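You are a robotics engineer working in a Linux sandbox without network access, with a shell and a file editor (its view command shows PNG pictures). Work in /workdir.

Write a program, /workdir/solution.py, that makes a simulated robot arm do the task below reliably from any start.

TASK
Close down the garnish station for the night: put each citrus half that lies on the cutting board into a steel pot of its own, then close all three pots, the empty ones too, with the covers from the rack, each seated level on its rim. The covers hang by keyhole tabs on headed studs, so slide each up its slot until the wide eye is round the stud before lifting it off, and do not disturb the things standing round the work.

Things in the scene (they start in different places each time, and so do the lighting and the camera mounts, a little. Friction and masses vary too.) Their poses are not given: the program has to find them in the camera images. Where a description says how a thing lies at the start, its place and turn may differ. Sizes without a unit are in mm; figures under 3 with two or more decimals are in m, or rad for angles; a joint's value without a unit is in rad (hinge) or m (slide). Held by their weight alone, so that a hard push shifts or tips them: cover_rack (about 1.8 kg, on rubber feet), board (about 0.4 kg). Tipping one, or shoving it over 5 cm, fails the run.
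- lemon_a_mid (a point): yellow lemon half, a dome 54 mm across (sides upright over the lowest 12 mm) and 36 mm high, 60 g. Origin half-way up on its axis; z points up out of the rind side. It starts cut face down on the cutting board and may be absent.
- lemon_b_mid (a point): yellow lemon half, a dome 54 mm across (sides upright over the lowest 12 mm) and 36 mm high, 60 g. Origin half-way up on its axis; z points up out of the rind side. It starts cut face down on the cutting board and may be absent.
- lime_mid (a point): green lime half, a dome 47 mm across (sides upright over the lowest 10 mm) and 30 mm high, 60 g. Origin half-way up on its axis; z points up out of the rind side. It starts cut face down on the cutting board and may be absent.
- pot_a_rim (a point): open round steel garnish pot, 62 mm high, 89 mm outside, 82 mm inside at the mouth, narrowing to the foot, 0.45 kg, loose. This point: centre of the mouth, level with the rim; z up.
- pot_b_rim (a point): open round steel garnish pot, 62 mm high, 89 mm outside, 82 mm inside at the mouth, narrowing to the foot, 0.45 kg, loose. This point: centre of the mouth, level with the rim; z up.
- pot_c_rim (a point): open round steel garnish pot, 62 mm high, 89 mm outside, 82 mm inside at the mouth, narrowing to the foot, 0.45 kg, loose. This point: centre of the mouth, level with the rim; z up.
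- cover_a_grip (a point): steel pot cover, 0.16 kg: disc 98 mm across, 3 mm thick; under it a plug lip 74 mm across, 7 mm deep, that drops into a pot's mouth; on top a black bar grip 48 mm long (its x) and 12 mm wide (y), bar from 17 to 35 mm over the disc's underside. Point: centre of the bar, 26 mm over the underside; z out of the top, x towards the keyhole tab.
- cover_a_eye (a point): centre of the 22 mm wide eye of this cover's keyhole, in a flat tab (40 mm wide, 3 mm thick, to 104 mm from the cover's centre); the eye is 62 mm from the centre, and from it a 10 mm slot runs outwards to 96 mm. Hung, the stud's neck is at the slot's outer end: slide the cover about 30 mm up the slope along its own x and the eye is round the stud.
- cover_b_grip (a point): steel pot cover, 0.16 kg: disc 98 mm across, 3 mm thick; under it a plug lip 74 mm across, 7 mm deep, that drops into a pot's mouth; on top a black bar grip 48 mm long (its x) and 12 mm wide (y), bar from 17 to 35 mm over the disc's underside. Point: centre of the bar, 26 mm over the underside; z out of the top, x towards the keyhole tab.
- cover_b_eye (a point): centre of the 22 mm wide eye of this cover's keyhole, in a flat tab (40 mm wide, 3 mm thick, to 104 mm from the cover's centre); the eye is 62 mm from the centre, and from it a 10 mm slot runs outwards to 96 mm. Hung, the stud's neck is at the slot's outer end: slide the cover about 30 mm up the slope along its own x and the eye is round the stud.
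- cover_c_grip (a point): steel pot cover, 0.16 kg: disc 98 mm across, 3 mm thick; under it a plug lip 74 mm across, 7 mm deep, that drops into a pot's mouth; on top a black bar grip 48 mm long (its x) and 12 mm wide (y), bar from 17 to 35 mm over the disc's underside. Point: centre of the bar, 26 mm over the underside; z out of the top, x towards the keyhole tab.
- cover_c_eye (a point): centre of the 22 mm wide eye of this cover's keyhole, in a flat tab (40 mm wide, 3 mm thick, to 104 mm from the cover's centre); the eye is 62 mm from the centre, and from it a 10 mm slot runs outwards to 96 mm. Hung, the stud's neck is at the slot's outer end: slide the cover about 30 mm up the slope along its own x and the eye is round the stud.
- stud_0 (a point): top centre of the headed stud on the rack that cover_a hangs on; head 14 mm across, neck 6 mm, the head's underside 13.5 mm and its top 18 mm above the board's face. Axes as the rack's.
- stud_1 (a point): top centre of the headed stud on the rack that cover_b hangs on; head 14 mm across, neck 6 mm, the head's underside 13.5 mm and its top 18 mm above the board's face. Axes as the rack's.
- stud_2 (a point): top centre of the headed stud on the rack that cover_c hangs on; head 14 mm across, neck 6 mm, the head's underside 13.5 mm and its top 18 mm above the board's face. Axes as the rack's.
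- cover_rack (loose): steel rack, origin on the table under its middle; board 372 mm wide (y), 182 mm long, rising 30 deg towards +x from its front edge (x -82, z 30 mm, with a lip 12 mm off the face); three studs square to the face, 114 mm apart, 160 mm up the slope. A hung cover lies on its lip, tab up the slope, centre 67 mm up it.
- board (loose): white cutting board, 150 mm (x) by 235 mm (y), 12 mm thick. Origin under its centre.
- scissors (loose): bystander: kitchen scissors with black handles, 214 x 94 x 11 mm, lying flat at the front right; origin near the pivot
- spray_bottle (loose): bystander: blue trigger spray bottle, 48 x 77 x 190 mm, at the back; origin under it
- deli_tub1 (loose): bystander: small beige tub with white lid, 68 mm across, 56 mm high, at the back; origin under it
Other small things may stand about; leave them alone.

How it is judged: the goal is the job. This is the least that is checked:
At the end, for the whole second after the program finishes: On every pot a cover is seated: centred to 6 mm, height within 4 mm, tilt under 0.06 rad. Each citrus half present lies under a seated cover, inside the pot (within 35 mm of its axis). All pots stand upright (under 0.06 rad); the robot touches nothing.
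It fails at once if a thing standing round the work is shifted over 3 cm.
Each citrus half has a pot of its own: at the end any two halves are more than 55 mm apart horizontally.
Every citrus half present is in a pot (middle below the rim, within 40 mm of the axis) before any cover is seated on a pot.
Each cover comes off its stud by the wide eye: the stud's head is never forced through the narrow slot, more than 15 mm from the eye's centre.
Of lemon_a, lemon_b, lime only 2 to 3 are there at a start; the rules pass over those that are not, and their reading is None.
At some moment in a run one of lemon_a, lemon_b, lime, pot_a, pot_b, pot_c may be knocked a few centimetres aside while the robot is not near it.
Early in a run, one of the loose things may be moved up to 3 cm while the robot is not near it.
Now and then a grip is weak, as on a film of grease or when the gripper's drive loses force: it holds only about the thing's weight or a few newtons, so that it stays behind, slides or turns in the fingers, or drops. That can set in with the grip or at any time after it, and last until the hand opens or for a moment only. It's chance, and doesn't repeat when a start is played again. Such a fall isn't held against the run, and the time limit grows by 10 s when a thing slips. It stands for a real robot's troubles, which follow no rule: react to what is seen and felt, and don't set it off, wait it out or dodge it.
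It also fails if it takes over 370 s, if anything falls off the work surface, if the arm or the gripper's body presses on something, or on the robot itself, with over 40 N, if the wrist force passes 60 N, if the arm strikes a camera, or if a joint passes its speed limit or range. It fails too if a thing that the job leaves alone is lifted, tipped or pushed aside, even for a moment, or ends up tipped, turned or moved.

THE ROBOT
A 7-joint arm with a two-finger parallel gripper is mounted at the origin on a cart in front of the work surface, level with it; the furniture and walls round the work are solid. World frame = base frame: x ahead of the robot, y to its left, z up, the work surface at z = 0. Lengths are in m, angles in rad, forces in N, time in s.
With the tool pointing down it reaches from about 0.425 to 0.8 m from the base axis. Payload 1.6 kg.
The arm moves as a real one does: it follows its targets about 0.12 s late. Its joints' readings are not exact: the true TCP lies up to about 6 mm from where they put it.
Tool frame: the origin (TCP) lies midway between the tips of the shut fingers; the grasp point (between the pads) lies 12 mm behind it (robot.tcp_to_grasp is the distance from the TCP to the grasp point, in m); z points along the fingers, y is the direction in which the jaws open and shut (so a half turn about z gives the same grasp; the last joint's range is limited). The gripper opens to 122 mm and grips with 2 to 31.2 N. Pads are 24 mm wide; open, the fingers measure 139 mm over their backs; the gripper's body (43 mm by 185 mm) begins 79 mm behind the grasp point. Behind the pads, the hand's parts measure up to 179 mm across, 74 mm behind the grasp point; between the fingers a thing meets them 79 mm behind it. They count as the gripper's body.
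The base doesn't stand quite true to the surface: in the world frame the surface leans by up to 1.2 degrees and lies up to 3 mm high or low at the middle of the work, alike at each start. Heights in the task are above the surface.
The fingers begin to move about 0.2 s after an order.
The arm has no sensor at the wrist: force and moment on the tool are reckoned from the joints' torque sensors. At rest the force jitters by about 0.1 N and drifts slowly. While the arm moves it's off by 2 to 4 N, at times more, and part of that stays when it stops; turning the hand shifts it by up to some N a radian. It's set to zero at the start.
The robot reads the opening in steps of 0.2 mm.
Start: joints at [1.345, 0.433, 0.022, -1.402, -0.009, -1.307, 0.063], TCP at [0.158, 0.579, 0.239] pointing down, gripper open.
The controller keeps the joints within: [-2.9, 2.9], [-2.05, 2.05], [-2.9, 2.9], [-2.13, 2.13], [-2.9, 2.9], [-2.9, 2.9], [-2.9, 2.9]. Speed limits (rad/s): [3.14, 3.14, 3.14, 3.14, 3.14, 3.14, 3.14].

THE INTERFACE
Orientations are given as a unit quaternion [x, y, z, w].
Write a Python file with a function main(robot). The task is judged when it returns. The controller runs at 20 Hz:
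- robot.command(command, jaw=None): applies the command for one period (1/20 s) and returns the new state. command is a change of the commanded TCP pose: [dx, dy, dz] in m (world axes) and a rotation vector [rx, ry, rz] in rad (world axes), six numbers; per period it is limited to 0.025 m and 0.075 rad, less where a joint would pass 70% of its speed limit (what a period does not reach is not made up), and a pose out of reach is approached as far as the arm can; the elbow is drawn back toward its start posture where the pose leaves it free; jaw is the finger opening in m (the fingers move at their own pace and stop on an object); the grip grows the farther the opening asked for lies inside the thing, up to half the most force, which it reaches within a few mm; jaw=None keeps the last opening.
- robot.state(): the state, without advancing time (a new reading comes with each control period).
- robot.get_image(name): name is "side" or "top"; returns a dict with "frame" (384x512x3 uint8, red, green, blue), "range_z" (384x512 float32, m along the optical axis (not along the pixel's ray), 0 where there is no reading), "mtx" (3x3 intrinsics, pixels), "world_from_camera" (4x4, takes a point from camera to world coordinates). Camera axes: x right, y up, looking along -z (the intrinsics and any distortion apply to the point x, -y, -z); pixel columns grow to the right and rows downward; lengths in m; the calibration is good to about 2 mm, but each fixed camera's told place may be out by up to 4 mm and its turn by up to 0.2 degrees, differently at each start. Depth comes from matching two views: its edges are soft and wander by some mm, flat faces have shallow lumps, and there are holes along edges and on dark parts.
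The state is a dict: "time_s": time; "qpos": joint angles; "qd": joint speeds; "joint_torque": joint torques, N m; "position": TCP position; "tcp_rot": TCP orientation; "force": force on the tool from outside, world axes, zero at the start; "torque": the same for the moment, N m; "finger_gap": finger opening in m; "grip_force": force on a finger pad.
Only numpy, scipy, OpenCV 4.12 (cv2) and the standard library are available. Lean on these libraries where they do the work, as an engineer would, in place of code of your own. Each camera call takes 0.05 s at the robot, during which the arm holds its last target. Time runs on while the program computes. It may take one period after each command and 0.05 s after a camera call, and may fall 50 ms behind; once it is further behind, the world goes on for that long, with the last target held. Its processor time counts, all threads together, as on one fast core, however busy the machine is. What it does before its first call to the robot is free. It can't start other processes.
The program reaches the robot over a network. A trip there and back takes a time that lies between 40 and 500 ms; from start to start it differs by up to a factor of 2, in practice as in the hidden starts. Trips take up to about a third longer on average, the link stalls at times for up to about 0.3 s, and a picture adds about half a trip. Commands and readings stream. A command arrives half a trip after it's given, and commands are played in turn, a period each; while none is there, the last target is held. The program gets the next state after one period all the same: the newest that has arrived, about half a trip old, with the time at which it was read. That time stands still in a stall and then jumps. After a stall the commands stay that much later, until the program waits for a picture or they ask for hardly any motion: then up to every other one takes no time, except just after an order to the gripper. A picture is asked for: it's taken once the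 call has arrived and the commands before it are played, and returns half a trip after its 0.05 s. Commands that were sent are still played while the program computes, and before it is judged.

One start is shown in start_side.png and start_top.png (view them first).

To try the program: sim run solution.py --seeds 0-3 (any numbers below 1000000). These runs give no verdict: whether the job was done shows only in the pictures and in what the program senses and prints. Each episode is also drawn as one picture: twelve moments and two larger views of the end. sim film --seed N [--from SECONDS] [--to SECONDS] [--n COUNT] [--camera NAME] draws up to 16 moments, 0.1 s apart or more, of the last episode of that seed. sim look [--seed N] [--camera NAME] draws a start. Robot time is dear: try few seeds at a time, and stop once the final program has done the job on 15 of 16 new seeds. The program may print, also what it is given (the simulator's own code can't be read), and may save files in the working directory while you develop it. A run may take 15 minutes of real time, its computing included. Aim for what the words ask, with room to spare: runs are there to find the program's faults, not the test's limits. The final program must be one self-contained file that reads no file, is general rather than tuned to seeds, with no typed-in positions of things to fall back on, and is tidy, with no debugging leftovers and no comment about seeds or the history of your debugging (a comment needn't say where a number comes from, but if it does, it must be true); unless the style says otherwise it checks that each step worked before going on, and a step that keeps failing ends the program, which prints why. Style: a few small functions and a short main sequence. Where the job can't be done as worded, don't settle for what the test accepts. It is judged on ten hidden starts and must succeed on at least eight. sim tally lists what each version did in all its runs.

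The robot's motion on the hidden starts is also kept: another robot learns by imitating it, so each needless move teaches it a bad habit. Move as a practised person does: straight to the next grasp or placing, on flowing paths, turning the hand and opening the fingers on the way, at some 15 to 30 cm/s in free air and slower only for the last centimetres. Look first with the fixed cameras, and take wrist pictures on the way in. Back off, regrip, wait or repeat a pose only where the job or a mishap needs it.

View /workdir/start_side.png

View /workdir/start_top.png

```bash
cd /workdir; ls -la; sim --help; sim run --help; sim look --help; sim film --help; nproc; python3 -V; python3 -c "import matplotlib, PIL; print('ok')"
```

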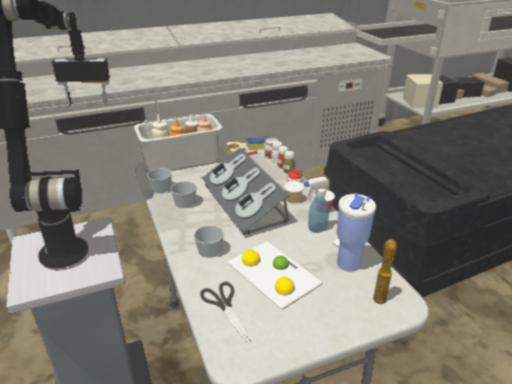

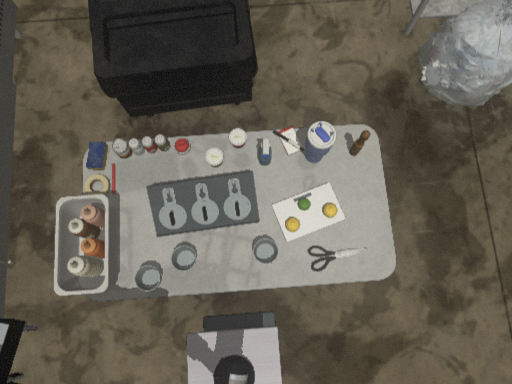

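```text
total 544
drwxr-xr-x  3 agent agent   4096 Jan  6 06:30 .
drwxr-xr-x 23 root  root    4096 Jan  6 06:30 ..
drwxr-xr-x  2 agent agent   4096 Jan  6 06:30 pics
-rw-r--r--  1 agent agent 220848 Jan  1  1970 start_side.png
-rw-r--r--  1 agent agent 320308 Jan  1  1970 start_top.png
usage: sim [-h] {run,look,film,tally} ...

positional arguments:
  {run,look,film,tally}

options:
  -h, --help            show this help message and exit
usage: sim run [-h] [--seeds SEEDS] [--film] program

positional arguments:
  program

options:
  -h, --help     show this help message and exit
  --seeds SEEDS
  --film
usage: sim look [-h] [--seed SEED] [--camera CAMERA]

options:
  -h, --help       show this help message and exit
  --seed SEED
  --camera CAMERA
usage: sim film [-h] [--seed SEED] [--from START] [--to STOP] [--n N]
                [--camera CAMERA]

options:
  -h, --help       show this help message and exit
  --seed SEED
  --from START
  --to STOP
  --n N
  --camera CAMERA
4
Python 3.13.15
Traceback (most recent call last):
  File "<string>", line 1, in <module>
    import matplotlib, PIL; print('ok')
    ^^^^^^^^^^^^^^^^^^^^^^
ModuleNotFoundError: No module named 'matplotlib'
```

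```bash
cd /workdir; mkdir -p data; cat > cap.py <<'E'
import numpy as np, pickle, time, os
def main(robot):
    print([a for a in dir(robot) if not a.startswith('_')], robot.tcp_to_grasp)
    s=robot.state(); print(s)
    out=[]
    for n in ['top','side','top','side','top','side']:
        im=robot.get_image(n); out.append((n,im)); print(n, robot.state()['time_s'])
    print(out[0][1]['mtx'],out[0][1]['world_from_camera'],out[1][1]['mtx'],out[1][1]['world_from_camera'], out[0][1].keys())
    k=len(os.listdir('data'))
    pickle.dump((s,out),open('data/cap%d_%d.pkl'%(k,os.getpid()),'wb'))
E
sim run cap.py --seeds 0-3; ls data pics; sim tally
```

```text
seed 0: ran (4.43 s)
  peaks (forces smoothed over 0.04 s; joint_speed as a share of its limit): {'wrist_N': 0.33, 'joint_speed': 0.01}
  printed:
    ['PlanningError', 'command', 'get_image', 'state', 'tcp_to_grasp'] 0.0115
    {'time_s': 0.0, 'qpos': array([ 1.34881543,  0.43311638,  0.02568847, -1.40201839, -0.00596413,
           -1.30790251,  0.06401425]), 'qd': array([ 0.00322608, -0.0021034 , -0.0033153 ,  0.00076401, -0.00531778,
           -0.00554526, -0.00429708]), 'joint_torque': array([-5.37343184e-01, -2.56608188e+01, -9.57982854e-01,  1.07585640e+01,
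           -4.04740052e-01,  1.66948494e-02,  6.23856217e-03]), 'position': array([0.1525894 , 0.57999317, 0.23809662]), 'tcp_rot': array([ 0.79314291,  0.60903004, -0.00214564, -0.00145996]), 'force': array([0., 0., 0.]), 'torque': array([-0.00202214, -0.001308  , -0.00304162]), 'grip_force': 0.0, 'finger_gap': 0.122012}
    top 0.375
    side 0.8917
    top 1.4083
    side 1.9333
    top 2.4417
    side 2.975
    [[418.22570814   0.         254.44764576]
     [  0.         418.22570814 196.97125442]
     [  0.           0.           1.        ]] [[-0.00244852  0.98178242 -0.18999283  0.32587732]
     [-0.99999234 -0.00182345  0.00346471 -0.07701705]
     [ 0.00305515  0.18999986  0.98177936  1.49399249]
     [ 0.          0.          0.          1.        ]] [[448.58509412   0.         257.85196867]
     [  0.         448.58509412 195.61557826]
     [  0.           0.           1.        ]] [[ 0.91388245  0.24739155 -0.32189485  0.13485162]
     [-0.40455826  0.48867125 -0.7730026  -1.17679196]
     [-0.03393355  0.83665873  0.54667237  0.85435424]
     [ 0.          0.          0.          1.        ]] dict_keys(['frame', 'range_z', 'mtx', 'world_from_camera'])
seed 1: ran (3.43 s)
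  peaks (forces smoothed over 0.04 s; joint_speed as a share of its limit): {'wrist_N': 0.33, 'joint_speed': 0.01}
  printed:
    ['PlanningError', 'command', 'get_image', 'state', 'tcp_to_grasp'] 0.0115
    {'time_s': 0.0, 'qpos': array([ 1.34882004,  0.43312061,  0.02568204, -1.40202298, -0.00596283,
           -1.30789031,  0.06400514]), 'qd': array([ 0.0035718 , -0.00122539,  0.00119532,  0.00280929, -0.00502101,
           -0.00733983, -0.00361975]), 'joint_torque': array([-5.36433698e-01, -2.56540513e+01, -9.54729501e-01,  1.07666198e+01,
           -3.98711707e-01,  1.92940185e-02,  6.13260234e-03]), 'position': array([0.15258993, 0.57999465, 0.23809248]), 'tcp_rot': array([ 0.79314061,  0.60903304, -0.00214395, -0.00146057]), 'force': array([0., 0., 0.]), 'torque': array([ 0.0030015 , -0.0068673 ,  0.00203176]), 'grip_force': 0.0, 'finger_gap': 0.122012}
    top 0.2583
    side 0.6167
    top 0.9667
    side 1.3333
    top 1.6833
    side 2.0333
    [[418.22570814   0.         254.44764576]
     [  0.         418.22570814 196.97125442]
     [  0.           0.           1.        ]] [[-0.01898491  0.98568042 -0.16755205  0.32807647]
     [-0.99980239 -0.01772797  0.00899449 -0.08846793]
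     [ 0.00589534  0.1676897   0.9858222   1.4910789 ]
     [ 0.          0.          0.          1.        ]] [[448.58509412   0.         257.85196867]
     [  0.         448.58509412 195.61557826]
     [  0.           0.           1.        ]] [[ 0.92034932  0.24154382 -0.30759343  0.15277566]
     [-0.39037526  0.51959297 -0.76001993 -1.17155074]
     [-0.02375474  0.81956069  0.57249977  0.87699789]
     [ 0.          0.          0.          1.        ]] dict_keys(['frame', 'range_z', 'mtx', 'world_from_camera'])
seed 2: ran (4.11 s)
  peaks (forces smoothed over 0.04 s; joint_speed as a share of its limit): {'wrist_N': 0.33, 'joint_speed': 0.01}
  printed:
    ['PlanningError', 'command', 'get_image', 'state', 'tcp_to_grasp'] 0.0115
    {'time_s': 0.0, 'qpos': array([ 1.34882625,  0.43312077,  0.02568501, -1.40201882, -0.00596785,
           -1.30788661,  0.06400821]), 'qd': array([ 7.06406772e-03, -2.82094811e-04,  5.95271141e-05, -9.59571664e-04,
           -5.31286540e-03, -8.54615866e-03, -4.35056340e-03]), 'joint_torque': array([-5.37465271e-01, -2.56602631e+01, -9.64843967e-01,  1.07584901e+01,
           -4.02886041e-01,  1.71541456e-02, -1.08148839e-03]), 'position': array([0.15258688, 0.57999871, 0.23809406]), 'tcp_rot': array([ 0.79313846,  0.60903585, -0.00213986, -0.00146174]), 'force': array([0., 0., 0.]), 'torque': array([ 0.00075592,  0.00394368, -0.00214787]), 'grip_force': 0.0, 'finger_gap': 0.122012}
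    top 0.325
    side 0.7917
    top 1.2667
    side 1.725
    top 2.2083
    side 2.6667
    [[418.22570814   0.         254.44764576]
     [  0.         418.22570814 196.97125442]
     [  0.           0.           1.        ]] [[-2.45763629e-02  9.82513775e-01 -1.84560786e-01  3.13061863e-01]
     [-9.99685398e-01 -2.50789353e-02 -3.88859893e-04 -9.49870508e-02]
     [-5.01064822e-03  1.84493166e-01  9.82821024e-01  1.51799117e+00]
     [ 0.00000000e+00  0.00000000e+00  0.00000000e+00  1.00000000e+00]] [[448.58509412   0.         257.85196867]
     [  0.         448.58509412 195.61557826]
     [  0.           0.           1.        ]] [[ 0.919944    0.23607734 -0.31300245  0.15720903]
     [-0.39079661  0.48840033 -0.78021992 -1.17784519]
     [-0.03132174  0.84007893  0.54155918  0.87166464]
     [ 0.          0.          0.          1.        ]] dict_keys(['frame', 'range_z', 'mtx', 'world_from_camera'])
seed 3: ran (3.56 s)
  peaks (forces smoothed over 0.04 s; joint_speed as a share of its limit): {'wrist_N': 0.33, 'joint_speed': 0.01}
  printed:
    ['PlanningError', 'command', 'get_image', 'state', 'tcp_to_grasp'] 0.0115
    {'time_s': 0.0, 'qpos': array([ 1.34882178,  0.43311994,  0.0256804 , -1.40201934, -0.00595662,
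           -1.30789274,  0.06400966]), 'qd': array([ 0.00582998,  0.00018451, -0.00182386, -0.00040911, -0.00645828,
           -0.01057291, -0.00465887]), 'joint_torque': array([-5.30594561e-01, -2.56573732e+01, -9.61310764e-01,  1.07523098e+01,
           -4.03061982e-01,  2.10821345e-02,  7.54499490e-03]), 'position': array([0.15258809, 0.57999562, 0.23809417]), 'tcp_rot': array([ 0.79314241,  0.60903068, -0.00214499, -0.00146316]), 'force': array([0., 0., 0.]), 'torque': array([-0.00199763, -0.00277707, -0.00424662]), 'grip_force': 0.0, 'finger_gap': 0.122012}
    top 0.2667
    side 0.6417
    top 1.0167
    side 1.4
    top 1.775
    side 2.15
    [[418.22570814   0.         254.44764576]
     [  0.         418.22570814 196.97125442]
     [  0.           0.           1.        ]] [[-0.01243826  0.98468141 -0.17391898  0.32846129]
     [-0.99991538 -0.01291148 -0.00158973 -0.09554645]
     [-0.00381093  0.17388449  0.98475868  1.51306181]
     [ 0.          0.          0.          1.        ]] [[448.58509412   0.         257.85196867]
     [  0.         448.58509412 195.61557826]
     [  0.           0.           1.        ]] [[ 0.92476063  0.2030101  -0.32187679  0.13475518]
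     [-0.3804312   0.51424573 -0.76865039 -1.18120128]
     [ 0.00947998  0.8332696   0.55278559  0.86840892]
     [ 0.          0.          0.          1.        ]] dict_keys(['frame', 'range_z', 'mtx', 'world_from_camera'])
4 run
data:
cap0_890.pkl
cap1_891.pkl
cap2_893.pkl
cap3_889.pkl

pics:
version 1, cap.py: 4 runs, on seeds 0-3; peak wrist force 0 N, highest fall 0 mm, largest shift of a thing to be left alone 0 mm
The program as it stands hasn't run.
```

```bash
cd /workdir; cat > viz.py <<'E'
import numpy as np, pickle, glob, cv2, sys
def cloud(im):
    d=im['range_z']; K=im['mtx']; T=im['world_from_camera']
    v,u=np.mgrid[:384,:512]
    P=np.stack([(u-K[0,2])/K[0,0]*d,-(v-K[1,2])/K[1,1]*d,-d],-1)
    W=P@T[:3,:3].T+T[:3,3]; W[d<=0]=np.nan
    return W
def hm(z,lo=-0.01,hi=0.13):
    c=cv2.applyColorMap(np.clip((np.nan_to_num(z)-lo)/(hi-lo)*255,0,255).astype('u1'),cv2.COLORMAP_TURBO); c[np.isnan(z)]=0; return c
if __name__=='__main__':
  for i,f in enumerate(sorted(glob.glob('data/cap*'))):
    s,out=pickle.load(open(f,'rb'))
    im=out[0][1]; W=cloud(im)
    sl=np.s_[120:310,100:400]
    a=cv2.resize(im['frame'][sl][...,::-1],None,fx=4,fy=4,interpolation=cv2.INTER_CUBIC)
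    b=cv2.resize(hm(W[...,2])[sl],None,fx=4,fy=4,interpolation=cv2.INTER_NEAREST)
    cv2.imwrite(f'pics/t{i}.png',np.vstack([a,b]))
    im=out[1][1]; W=cloud(im)
    sl=np.s_[130:320,110:410]
    a=cv2.resize(im['frame'][sl][...,::-1],None,fx=4,fy=4,interpolation=cv2.INTER_CUBIC)
    b=cv2.resize(hm(W[...,2])[sl],None,fx=4,fy=4,interpolation=cv2.INTER_NEAREST)
    cv2.imwrite(f'pics/s{i}.png',np.vstack([a,b]))
E
python3 viz.py
```

View /workdir/pics/t0.png

View /workdir/pics/s0.png

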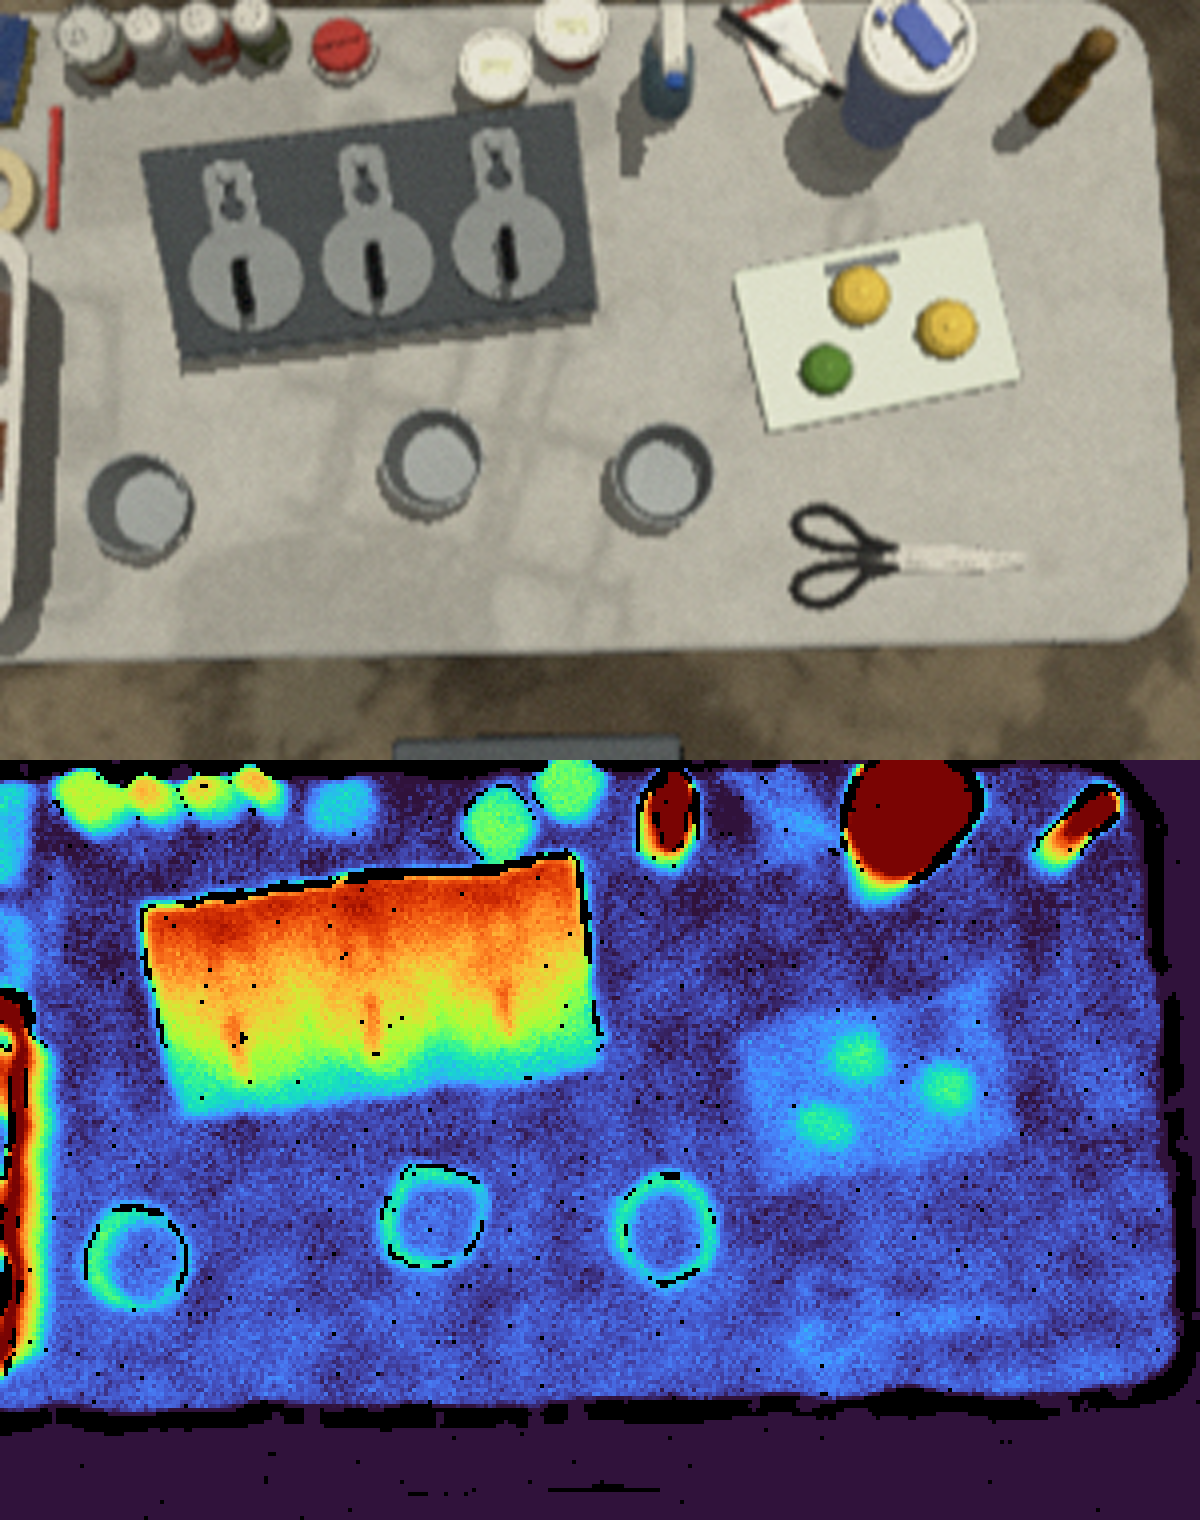

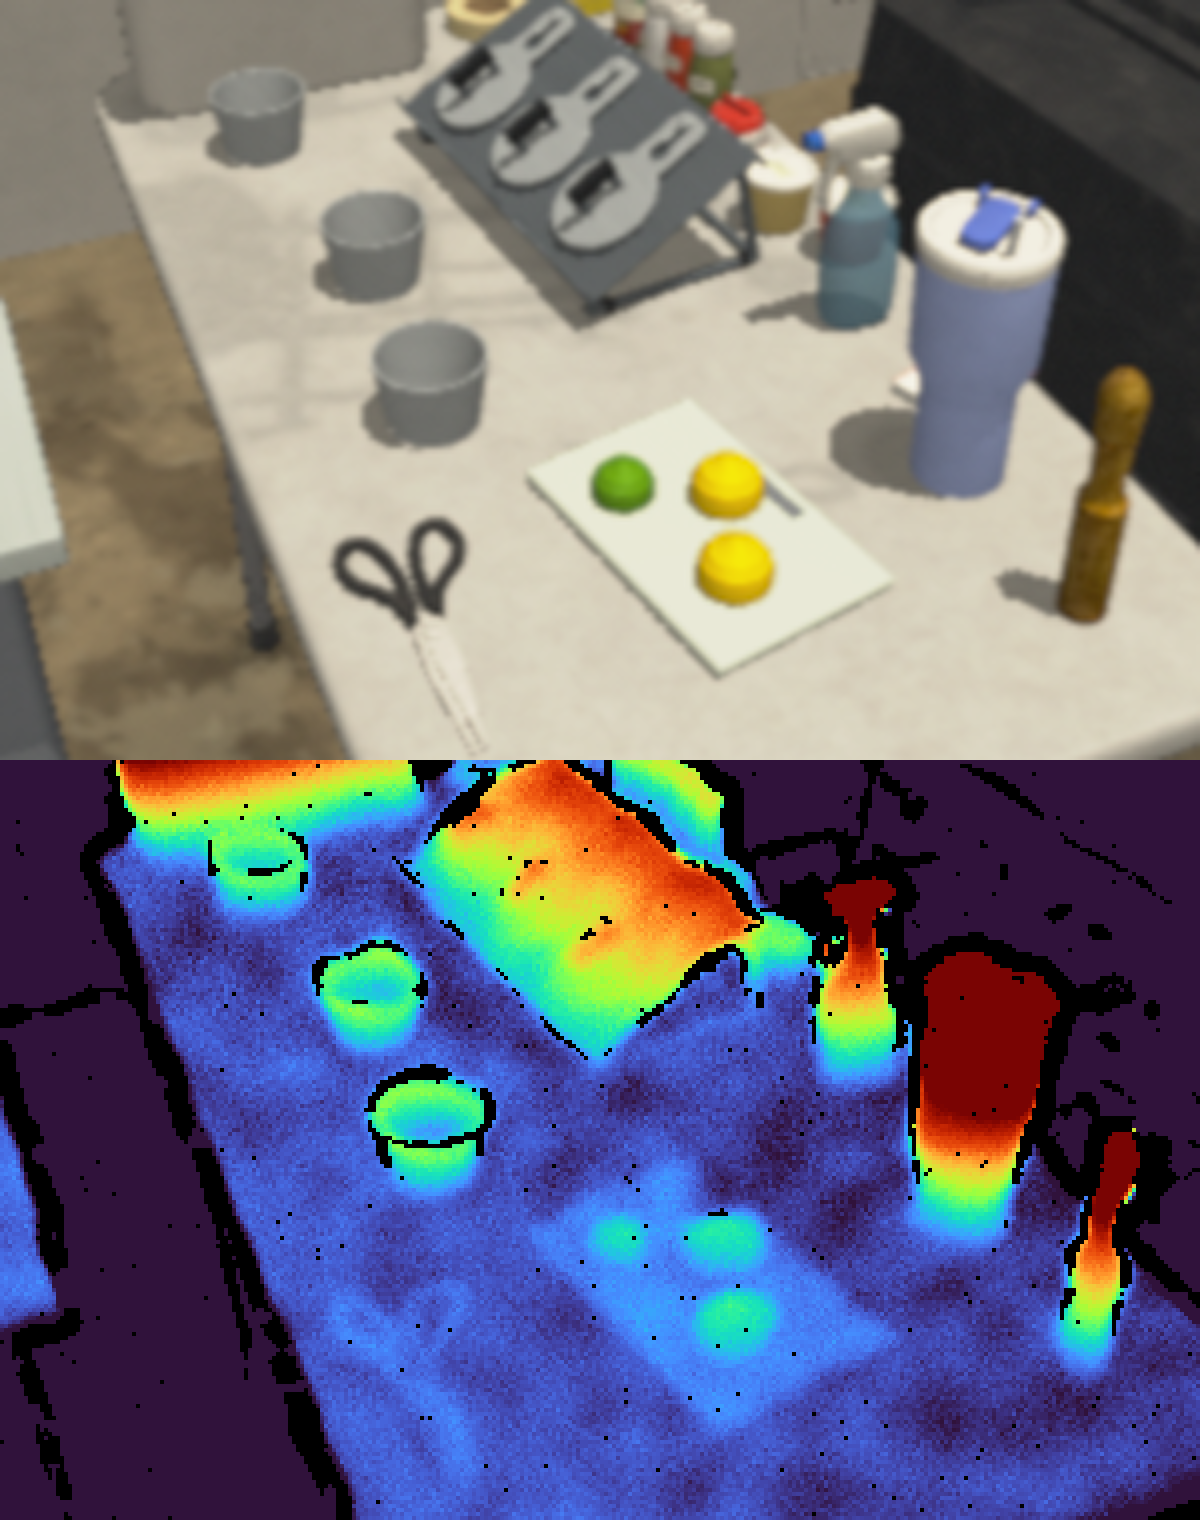

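```bash
cd /workdir; cat > cap.py <<'E'
import numpy as np, pickle, time, os
def main(robot):
    s=robot.state()
    out=[]
    for n in ['top','side']:
        im=robot.get_image(n); out.append((n,im))
    key='%.5f'%out[0][1]['world_from_camera'][0,3]
    print(key)
    pickle.dump((s,out),open('data/capx_%s.pkl'%key,'wb'))
E
sim run cap.py --seeds 4-15 | grep -A3 seed | grep -v -e peaks -e printed; python3 - <<'E'
from viz import *
T=[];S=[]
for i,f in enumerate(sorted(glob.glob('data/cap*'))):
    s,out=pickle.load(open(f,'rb'))
    T.append(cv2.resize(out[0][1]['frame'][110:310,70:400,::-1],None,fx=1.5,fy=1.5,interpolation=cv2.INTER_CUBIC))
    S.append(cv2.resize(out[1][1]['frame'][120:320,100:430,::-1],None,fx=1.5,fy=1.5,interpolation=cv2.INTER_CUBIC))
cv2.imwrite('pics/allt.png',np.vstack([np.hstack(T[i:i+4]) for i in range(0,16,4)]))
cv2.imwrite('pics/alls.png',np.vstack([np.hstack(S[i:i+4]) for i in range(0,16,4)]))
E
```

View /workdir/pics/allt.png

View /workdir/pics/alls.png

```text
seed 4: ran (2.38 s)
    0.32981
seed 5: ran (2.03 s)
    0.30412
seed 6: ran (2.02 s)
    0.31277
seed 7: ran (1.92 s)
    0.32983
seed 8: ran (1.94 s)
    0.30286
seed 9: ran (2.24 s)
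    0.30039
seed 10: ran (1.92 s)
    0.31663
seed 11: ran (2.13 s)
    0.30561
seed 12: ran (2.28 s)
    0.30981
seed 13: ran (2.14 s)
    0.32752
seed 14: ran (2.22 s)
    0.30364
seed 15: ran (2.34 s)
    0.30599
```

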